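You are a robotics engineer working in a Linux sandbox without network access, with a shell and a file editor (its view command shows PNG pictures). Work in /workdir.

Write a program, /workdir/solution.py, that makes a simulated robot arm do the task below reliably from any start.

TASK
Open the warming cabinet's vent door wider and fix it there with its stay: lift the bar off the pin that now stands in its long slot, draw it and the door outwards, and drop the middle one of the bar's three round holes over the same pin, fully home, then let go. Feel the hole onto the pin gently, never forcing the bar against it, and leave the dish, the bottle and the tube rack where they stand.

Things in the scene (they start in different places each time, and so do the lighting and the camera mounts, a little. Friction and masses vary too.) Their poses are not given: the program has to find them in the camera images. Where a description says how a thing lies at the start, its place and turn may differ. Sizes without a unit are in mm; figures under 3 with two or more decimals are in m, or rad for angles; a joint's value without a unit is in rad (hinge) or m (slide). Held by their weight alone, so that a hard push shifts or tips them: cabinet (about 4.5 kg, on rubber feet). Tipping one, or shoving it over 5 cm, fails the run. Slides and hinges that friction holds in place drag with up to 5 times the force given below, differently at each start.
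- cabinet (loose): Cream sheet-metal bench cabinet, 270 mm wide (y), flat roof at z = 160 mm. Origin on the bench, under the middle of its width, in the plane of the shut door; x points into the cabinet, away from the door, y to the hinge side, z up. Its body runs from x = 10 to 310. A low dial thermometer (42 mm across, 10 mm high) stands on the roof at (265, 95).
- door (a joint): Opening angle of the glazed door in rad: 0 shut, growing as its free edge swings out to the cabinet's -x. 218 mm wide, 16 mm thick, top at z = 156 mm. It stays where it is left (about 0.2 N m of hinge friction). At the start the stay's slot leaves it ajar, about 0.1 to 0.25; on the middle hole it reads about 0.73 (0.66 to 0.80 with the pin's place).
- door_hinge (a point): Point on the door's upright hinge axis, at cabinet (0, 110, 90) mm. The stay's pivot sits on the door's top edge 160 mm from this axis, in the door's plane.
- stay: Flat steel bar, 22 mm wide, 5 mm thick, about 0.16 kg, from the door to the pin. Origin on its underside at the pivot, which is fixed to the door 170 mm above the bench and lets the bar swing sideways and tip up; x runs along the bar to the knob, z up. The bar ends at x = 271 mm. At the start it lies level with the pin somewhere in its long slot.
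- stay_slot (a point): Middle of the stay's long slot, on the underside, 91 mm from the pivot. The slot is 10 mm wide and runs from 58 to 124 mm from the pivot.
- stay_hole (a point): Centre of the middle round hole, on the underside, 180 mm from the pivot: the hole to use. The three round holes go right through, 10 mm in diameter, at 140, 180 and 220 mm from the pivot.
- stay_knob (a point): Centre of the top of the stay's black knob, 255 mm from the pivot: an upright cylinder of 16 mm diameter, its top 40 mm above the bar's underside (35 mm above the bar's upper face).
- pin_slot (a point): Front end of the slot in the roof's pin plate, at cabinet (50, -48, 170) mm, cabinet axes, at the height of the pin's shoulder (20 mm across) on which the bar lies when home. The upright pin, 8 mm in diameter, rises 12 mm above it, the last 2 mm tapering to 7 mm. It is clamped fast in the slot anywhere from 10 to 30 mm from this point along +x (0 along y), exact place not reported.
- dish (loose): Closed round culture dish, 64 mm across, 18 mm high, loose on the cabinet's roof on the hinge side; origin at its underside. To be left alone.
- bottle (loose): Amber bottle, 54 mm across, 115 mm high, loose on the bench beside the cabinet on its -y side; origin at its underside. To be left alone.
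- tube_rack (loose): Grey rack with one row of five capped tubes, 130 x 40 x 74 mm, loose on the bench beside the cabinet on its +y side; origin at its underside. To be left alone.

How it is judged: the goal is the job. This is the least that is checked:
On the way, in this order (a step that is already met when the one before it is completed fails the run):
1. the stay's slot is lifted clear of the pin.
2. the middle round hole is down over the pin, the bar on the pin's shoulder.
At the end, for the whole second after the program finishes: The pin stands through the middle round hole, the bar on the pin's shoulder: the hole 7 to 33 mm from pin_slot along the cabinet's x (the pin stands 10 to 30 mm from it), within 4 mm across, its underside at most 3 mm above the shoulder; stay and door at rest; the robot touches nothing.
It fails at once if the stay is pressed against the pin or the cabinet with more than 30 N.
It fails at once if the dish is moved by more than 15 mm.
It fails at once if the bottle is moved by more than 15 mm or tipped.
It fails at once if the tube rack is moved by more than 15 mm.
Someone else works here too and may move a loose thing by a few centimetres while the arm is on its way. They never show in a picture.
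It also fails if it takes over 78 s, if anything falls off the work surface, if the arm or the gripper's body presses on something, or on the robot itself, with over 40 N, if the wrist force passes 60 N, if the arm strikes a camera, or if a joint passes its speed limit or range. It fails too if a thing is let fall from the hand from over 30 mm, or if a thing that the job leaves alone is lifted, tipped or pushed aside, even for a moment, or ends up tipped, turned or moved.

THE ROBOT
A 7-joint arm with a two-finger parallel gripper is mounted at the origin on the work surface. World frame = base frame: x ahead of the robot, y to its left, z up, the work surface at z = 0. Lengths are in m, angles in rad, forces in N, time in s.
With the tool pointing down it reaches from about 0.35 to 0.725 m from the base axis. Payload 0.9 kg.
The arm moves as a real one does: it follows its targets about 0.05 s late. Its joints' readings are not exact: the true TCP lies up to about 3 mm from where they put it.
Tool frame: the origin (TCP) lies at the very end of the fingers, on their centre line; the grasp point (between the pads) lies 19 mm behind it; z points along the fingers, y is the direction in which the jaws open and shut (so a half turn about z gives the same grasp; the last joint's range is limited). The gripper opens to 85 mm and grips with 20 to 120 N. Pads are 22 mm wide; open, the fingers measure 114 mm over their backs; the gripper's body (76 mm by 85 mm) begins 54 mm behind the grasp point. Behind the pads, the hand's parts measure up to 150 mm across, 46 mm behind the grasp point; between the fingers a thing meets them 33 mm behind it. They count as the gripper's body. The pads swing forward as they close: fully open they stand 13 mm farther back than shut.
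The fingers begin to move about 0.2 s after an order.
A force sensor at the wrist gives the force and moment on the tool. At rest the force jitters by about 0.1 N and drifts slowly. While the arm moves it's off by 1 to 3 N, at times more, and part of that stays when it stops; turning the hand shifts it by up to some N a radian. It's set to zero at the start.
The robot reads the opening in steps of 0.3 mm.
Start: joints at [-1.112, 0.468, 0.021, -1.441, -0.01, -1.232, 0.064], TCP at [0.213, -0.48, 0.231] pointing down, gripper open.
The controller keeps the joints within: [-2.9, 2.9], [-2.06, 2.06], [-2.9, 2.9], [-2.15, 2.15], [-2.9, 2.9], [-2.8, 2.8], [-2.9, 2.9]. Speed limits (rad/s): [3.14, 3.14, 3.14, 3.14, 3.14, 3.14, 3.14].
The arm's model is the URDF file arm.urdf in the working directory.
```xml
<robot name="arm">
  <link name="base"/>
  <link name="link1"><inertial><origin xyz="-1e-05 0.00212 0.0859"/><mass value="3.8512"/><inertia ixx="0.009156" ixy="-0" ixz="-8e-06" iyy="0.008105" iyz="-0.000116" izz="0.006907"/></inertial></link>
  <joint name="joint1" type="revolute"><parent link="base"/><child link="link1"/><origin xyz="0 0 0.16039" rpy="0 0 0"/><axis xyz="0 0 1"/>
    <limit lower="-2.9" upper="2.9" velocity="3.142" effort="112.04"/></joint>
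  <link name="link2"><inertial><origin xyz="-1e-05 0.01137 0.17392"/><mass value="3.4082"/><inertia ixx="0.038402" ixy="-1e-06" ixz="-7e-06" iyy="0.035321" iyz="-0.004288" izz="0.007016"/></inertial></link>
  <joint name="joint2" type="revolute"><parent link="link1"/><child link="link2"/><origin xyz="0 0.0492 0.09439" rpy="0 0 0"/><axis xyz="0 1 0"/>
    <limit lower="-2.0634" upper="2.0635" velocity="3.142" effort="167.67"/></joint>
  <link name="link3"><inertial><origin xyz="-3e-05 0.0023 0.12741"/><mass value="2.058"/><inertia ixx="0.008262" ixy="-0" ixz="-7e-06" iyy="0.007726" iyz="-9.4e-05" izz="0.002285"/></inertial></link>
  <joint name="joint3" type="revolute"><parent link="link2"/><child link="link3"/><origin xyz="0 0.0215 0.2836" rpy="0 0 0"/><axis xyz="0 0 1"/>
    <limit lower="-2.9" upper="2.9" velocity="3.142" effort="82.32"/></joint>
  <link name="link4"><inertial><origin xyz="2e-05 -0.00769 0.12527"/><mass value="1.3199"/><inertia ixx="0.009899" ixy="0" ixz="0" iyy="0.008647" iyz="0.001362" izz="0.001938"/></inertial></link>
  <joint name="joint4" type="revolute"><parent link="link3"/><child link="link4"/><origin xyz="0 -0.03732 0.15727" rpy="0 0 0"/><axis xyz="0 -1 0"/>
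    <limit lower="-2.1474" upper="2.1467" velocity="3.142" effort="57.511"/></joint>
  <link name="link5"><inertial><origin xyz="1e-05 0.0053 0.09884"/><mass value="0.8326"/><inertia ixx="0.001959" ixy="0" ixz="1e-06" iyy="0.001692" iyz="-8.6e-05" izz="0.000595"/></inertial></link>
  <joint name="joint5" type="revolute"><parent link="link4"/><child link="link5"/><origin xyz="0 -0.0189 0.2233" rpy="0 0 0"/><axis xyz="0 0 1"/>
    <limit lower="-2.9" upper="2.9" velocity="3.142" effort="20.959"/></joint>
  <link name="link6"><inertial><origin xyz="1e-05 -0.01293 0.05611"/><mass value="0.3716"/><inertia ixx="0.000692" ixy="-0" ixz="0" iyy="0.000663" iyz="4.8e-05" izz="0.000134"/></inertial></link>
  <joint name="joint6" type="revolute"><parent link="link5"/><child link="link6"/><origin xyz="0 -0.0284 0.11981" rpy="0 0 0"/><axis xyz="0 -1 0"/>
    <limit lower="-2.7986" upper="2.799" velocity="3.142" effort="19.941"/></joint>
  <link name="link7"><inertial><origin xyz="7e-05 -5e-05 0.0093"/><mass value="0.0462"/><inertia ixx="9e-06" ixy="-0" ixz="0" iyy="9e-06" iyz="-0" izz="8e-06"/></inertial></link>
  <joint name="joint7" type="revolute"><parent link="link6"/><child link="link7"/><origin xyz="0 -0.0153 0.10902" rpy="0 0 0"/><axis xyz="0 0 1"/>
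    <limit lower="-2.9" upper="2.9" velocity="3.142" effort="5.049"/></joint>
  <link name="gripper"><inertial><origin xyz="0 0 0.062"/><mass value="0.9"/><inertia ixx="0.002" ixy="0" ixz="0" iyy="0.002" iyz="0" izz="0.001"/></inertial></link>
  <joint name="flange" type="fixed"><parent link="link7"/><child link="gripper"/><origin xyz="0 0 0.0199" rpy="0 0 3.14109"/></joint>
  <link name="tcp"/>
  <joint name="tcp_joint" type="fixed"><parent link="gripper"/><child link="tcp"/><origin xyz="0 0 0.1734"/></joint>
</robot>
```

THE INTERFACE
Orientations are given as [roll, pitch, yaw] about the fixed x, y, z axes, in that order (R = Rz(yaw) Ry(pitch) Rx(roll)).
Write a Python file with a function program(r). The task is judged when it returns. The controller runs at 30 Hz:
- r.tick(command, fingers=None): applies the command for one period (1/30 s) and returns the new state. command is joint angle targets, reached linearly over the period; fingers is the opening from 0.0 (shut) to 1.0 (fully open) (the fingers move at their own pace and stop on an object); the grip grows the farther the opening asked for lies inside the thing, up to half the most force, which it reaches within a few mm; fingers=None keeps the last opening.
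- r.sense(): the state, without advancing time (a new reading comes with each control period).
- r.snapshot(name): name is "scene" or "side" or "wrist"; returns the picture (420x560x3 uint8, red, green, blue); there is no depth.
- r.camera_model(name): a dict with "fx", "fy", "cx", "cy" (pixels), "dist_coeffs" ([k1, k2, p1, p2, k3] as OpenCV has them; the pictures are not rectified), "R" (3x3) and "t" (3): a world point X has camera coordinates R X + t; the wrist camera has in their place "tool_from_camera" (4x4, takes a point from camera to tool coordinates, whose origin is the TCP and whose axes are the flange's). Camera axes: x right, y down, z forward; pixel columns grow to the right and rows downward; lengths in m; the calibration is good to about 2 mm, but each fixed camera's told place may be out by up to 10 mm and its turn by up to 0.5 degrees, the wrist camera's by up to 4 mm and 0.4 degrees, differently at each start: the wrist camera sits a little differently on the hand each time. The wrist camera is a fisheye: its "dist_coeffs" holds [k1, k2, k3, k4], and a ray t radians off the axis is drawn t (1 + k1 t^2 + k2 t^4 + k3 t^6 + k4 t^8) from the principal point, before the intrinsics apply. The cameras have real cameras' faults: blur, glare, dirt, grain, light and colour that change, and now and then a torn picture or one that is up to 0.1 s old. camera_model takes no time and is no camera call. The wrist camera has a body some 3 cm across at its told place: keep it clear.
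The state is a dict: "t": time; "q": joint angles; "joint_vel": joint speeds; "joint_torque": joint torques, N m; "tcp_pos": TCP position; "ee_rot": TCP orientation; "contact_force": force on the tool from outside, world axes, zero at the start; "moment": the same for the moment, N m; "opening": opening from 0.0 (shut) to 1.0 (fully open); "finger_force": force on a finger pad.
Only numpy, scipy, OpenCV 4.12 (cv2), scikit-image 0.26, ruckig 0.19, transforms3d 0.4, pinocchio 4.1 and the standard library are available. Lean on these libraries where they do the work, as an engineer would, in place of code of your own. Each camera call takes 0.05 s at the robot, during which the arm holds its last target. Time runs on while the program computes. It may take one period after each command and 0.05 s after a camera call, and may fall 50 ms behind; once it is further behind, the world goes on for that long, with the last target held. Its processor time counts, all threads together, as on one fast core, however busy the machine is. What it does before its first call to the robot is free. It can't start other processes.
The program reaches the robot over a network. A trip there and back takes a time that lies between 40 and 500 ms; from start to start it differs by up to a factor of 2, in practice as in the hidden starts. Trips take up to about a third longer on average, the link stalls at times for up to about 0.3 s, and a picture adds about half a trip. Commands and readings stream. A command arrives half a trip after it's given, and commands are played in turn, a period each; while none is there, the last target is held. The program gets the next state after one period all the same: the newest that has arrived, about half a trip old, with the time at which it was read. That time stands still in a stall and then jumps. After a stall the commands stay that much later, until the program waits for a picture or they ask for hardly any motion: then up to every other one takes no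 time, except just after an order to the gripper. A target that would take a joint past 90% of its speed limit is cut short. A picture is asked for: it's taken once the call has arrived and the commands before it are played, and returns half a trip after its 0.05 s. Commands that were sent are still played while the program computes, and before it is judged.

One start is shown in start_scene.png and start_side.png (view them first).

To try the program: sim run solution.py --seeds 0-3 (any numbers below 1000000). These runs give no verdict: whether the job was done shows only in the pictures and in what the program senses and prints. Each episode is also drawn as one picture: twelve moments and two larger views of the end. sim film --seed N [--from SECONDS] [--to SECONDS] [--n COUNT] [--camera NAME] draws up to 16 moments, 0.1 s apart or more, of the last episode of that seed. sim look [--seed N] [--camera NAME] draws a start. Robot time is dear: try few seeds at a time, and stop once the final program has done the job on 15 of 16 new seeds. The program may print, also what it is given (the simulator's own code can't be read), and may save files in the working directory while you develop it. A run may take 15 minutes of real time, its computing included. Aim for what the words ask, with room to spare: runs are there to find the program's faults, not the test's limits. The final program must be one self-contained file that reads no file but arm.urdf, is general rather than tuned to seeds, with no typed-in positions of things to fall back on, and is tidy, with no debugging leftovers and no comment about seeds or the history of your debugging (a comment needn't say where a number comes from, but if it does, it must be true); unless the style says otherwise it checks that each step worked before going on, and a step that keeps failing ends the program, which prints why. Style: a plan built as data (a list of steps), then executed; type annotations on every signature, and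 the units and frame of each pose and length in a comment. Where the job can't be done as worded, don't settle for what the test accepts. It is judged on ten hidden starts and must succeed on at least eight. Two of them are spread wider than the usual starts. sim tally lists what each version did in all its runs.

View /workdir/start_scene.png

View /workdir/start_side.png

```bash
cd /workdir; ls -la; sim --help; sim run --help; sim look --help; sim film --help; nproc; python3 --version
```

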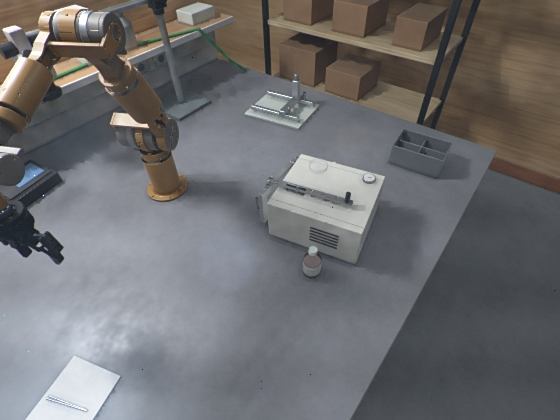

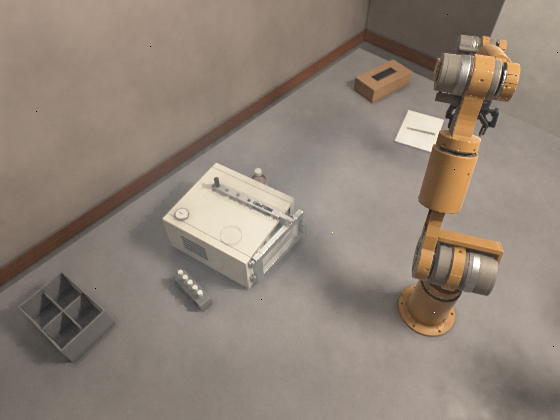

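```text
total 624
drwxr-xr-x  3 agent agent   4096 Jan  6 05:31 .
drwxr-xr-x 23 root  root    4096 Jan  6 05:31 ..
-rw-r--r--  1 agent agent   3454 Jan  1  1970 arm.urdf
drwxr-xr-x  2 agent agent   4096 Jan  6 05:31 pics
-rw-r--r--  1 agent agent 290479 Jan  1  1970 start_scene.png
-rw-r--r--  1 agent agent 331531 Jan  1  1970 start_side.png
usage: sim [-h] {run,look,film,tally} ...

positional arguments:
  {run,look,film,tally}

options:
  -h, --help            show this help message and exit
usage: sim run [-h] [--seeds SEEDS] [--film] program

positional arguments:
  program

options:
  -h, --help     show this help message and exit
  --seeds SEEDS
  --film
usage: sim look [-h] [--seed SEED] [--camera CAMERA]

options:
  -h, --help       show this help message and exit
  --seed SEED
  --camera CAMERA
usage: sim film [-h] [--seed SEED] [--from START] [--to STOP] [--n N]
                [--camera CAMERA]

options:
  -h, --help       show this help message and exit
  --seed SEED
  --from START
  --to STOP
  --n N
  --camera CAMERA
4
Python 3.13.15
```

```bash
cd /workdir; ls pics; for s in 0 1 2 3 4 5; do sim look --seed $s; done; sim look --seed 0 --camera wrist; ls pics; sim tally
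```

```text
picture: /workdir/pics/look_1.png
picture: /workdir/pics/look_2.png
picture: /workdir/pics/look_3.png
picture: /workdir/pics/look_4.png
picture: /workdir/pics/look_5.png
picture: /workdir/pics/look_6.png
picture: /workdir/pics/look_7.png
look_1.png
look_2.png
look_3.png
look_4.png
look_5.png
look_6.png
look_7.png
no runs yet
```

```bash
cd /workdir; python3 -c "
import cv2,numpy as np
I=[cv2.imread(f'pics/look_{i}.png') for i in range(1,8)]
print([i.shape for i in I])
cv2.imwrite('m.png',np.vstack([np.hstack(I[:3]),np.hstack(I[3:6])]))"
```

View /workdir/m.png

View /workdir/pics/look_7.png

```text
[(420, 560, 3), (420, 560, 3), (420, 560, 3), (420, 560, 3), (420, 560, 3), (420, 560, 3), (420, 560, 3)]
```

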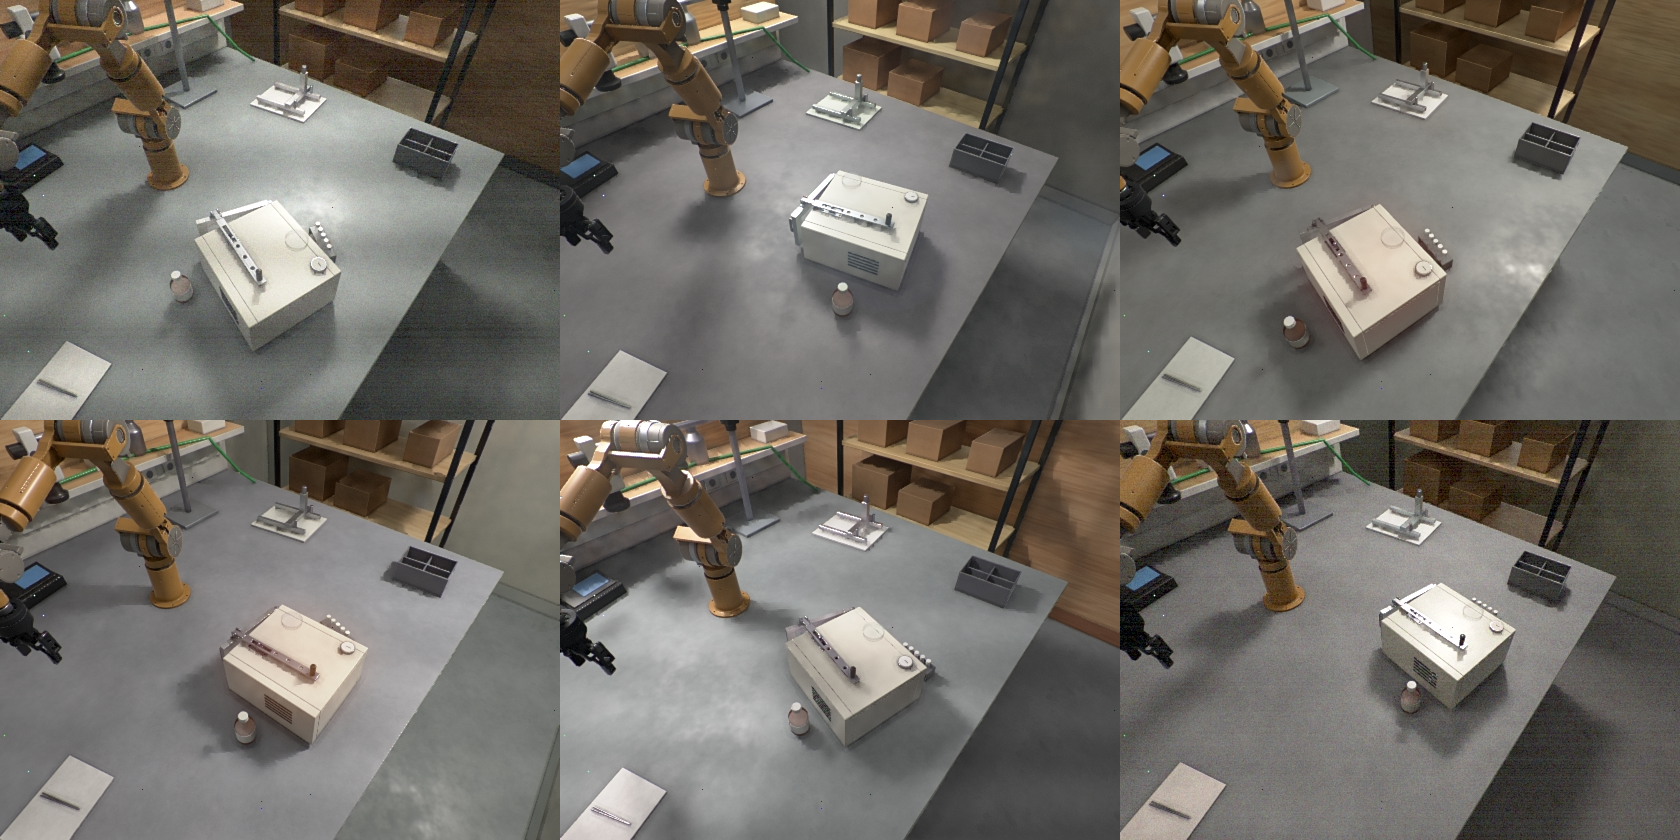

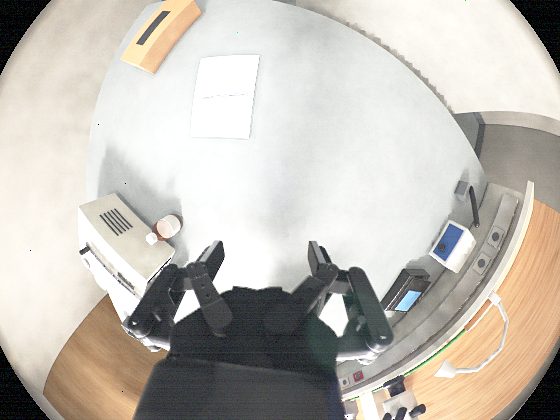

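```bash
cd /workdir; mkdir -p data dev; cat > dev/dump.py <<'E'
import numpy as np, pickle, time, os
def program(r):
    s=r.sense()
    d={'s':s,'models':{n:r.camera_model(n) for n in('scene','side','wrist')}}
    d['im']={}
    for n in('scene','side','wrist'):
        d['im'][n]=r.snapshot(n); print(n, r.sense()['t'])
    n=len([f for f in os.listdir('data') if f.startswith('start')])
    pickle.dump(d,open(f'data/start{n}.pkl','wb'))
    if n==0: print(s,d['models'])
E
time sim run dev/dump.py --seeds 0-5; ls data
```

```text
seed 0: ran (1.63 s)
  peaks (forces smoothed over 0.04 s; joint_speed as a share of its limit): {'wrist_N': 0.08, 'joint_speed': 0.0}
  printed:
    scene 0.0917
    side 0.2083
    wrist 0.3167
seed 1: ran (1.73 s)
  peaks (forces smoothed over 0.04 s; joint_speed as a share of its limit): {'wrist_N': 0.08, 'joint_speed': 0.0}
  printed:
    scene 0.1083
    side 0.2583
    wrist 0.4083
seed 2: ran (1.77 s)
  peaks (forces smoothed over 0.04 s; joint_speed as a share of its limit): {'wrist_N': 0.08, 'joint_speed': 0.0}
  printed:
    scene 0.125
    side 0.2833
    wrist 0.4333
seed 3: ran (1.64 s)
  peaks (forces smoothed over 0.04 s; joint_speed as a share of its limit): {'wrist_N': 0.08, 'joint_speed': 0.0}
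  printed:
    scene 0.1
    side 0.2083
    wrist 0.325
    {'t': 0.0, 'q': array([-1.11159543,  0.46906106,  0.02055714, -1.44203117, -0.00967249,
           -1.2319975 ,  0.0644048 ]), 'joint_vel': array([ 5.54512774e-05,  8.95186859e-04, -3.96059598e-04,  4.14345222e-03,
            2.06322831e-04, -8.73949009e-04, -3.41220399e-04]), 'joint_torque': array([ 1.88257045e-03, -2.15233369e+01, -9.61670764e-01,  1.04987329e+01,
           -4.74493745e-01,  3.65886912e-02,  7.58405858e-02]), 'tcp_pos': array([ 0.21248461, -0.4797322 ,  0.23069733]), 'ee_rot': array([-3.14150802e+00,  1.40486344e-03, -1.15393210e+00]), 'contact_force': array([0., 0., 0.]), 'moment': array([-0.00352915, -0.00490615, -0.00750236]), 'finger_force': 0.0, 'opening': 0.9991100702576113} {'scene': {'fx': 343.7175, 'fy': 343.1925, 'cx': 281.565, 'cy': 212.78125, 'dist_coeffs': array([-0.05363,  0.0599 ,  0.00045,  0.00134, -0.0205 ]), 'R': array([[ 0.7665205 ,  0.64220713, -0.00404191],
           [ 0.47372543, -0.56965251, -0.67162507],
           [-0.43362489,  0.51289963, -0.74088017]]), 't': array([-0.43894449, -0.15487656,  1.34228911])}, 'side': {'fx': 428.39124999999996, 'fy': 428.39124999999996, 'cx': 276.79625000000004, 'cy': 189.97875, 'dist_coeffs': array([0., 0., 0., 0., 0.]), 'R': array([[-0.73380339, -0.67927856,  0.01064108],
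           [-0.50797426,  0.53821344, -0.67252394],
           [ 0.45110392, -0.49890574, -0.73999886]]), 't': array([0.40831322, 0.36395343, 1.23608014])}, 'wrist': {'fx': 151.34583333333333, 'fy': 151.34583333333333, 'cx': 279.5, 'cy': 209.5, 'dist_coeffs': array([ 0.1158, -0.0274,  0.    ,  0.    ]), 'tool_from_camera': array([[ 2.49327294e-04, -9.48094332e-01, -3.17989113e-01,
             8.05807291e-02],
           [ 9.99999912e-01,  3.43592281e-04, -2.40356097e-04,
             1.61171230e-02],
           [ 3.37138858e-04, -3.17989025e-01,  9.48094334e-01,
            -1.43122486e-01],
           [ 0.00000000e+00,  0.00000000e+00,  0.00000000e+00,
             1.00000000e+00]])}}
seed 4: ran (1.72 s)
  peaks (forces smoothed over 0.04 s; joint_speed as a share of its limit): {'wrist_N': 0.08, 'joint_speed': 0.0}
  printed:
    scene 0.1167
    side 0.25
    wrist 0.3917
seed 5: ran (1.63 s)
  peaks (forces smoothed over 0.04 s; joint_speed as a share of its limit): {'wrist_N': 0.08, 'joint_speed': 0.0}
  printed:
    scene 0.0917
    side 0.2083
    wrist 0.3167
6 run
start0.pkl
start1.pkl
start2.pkl
start3.pkl
start4.pkl
start5.pkl

real	0m6.312s
user	0m0.033s
sys	0m0.000s
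```

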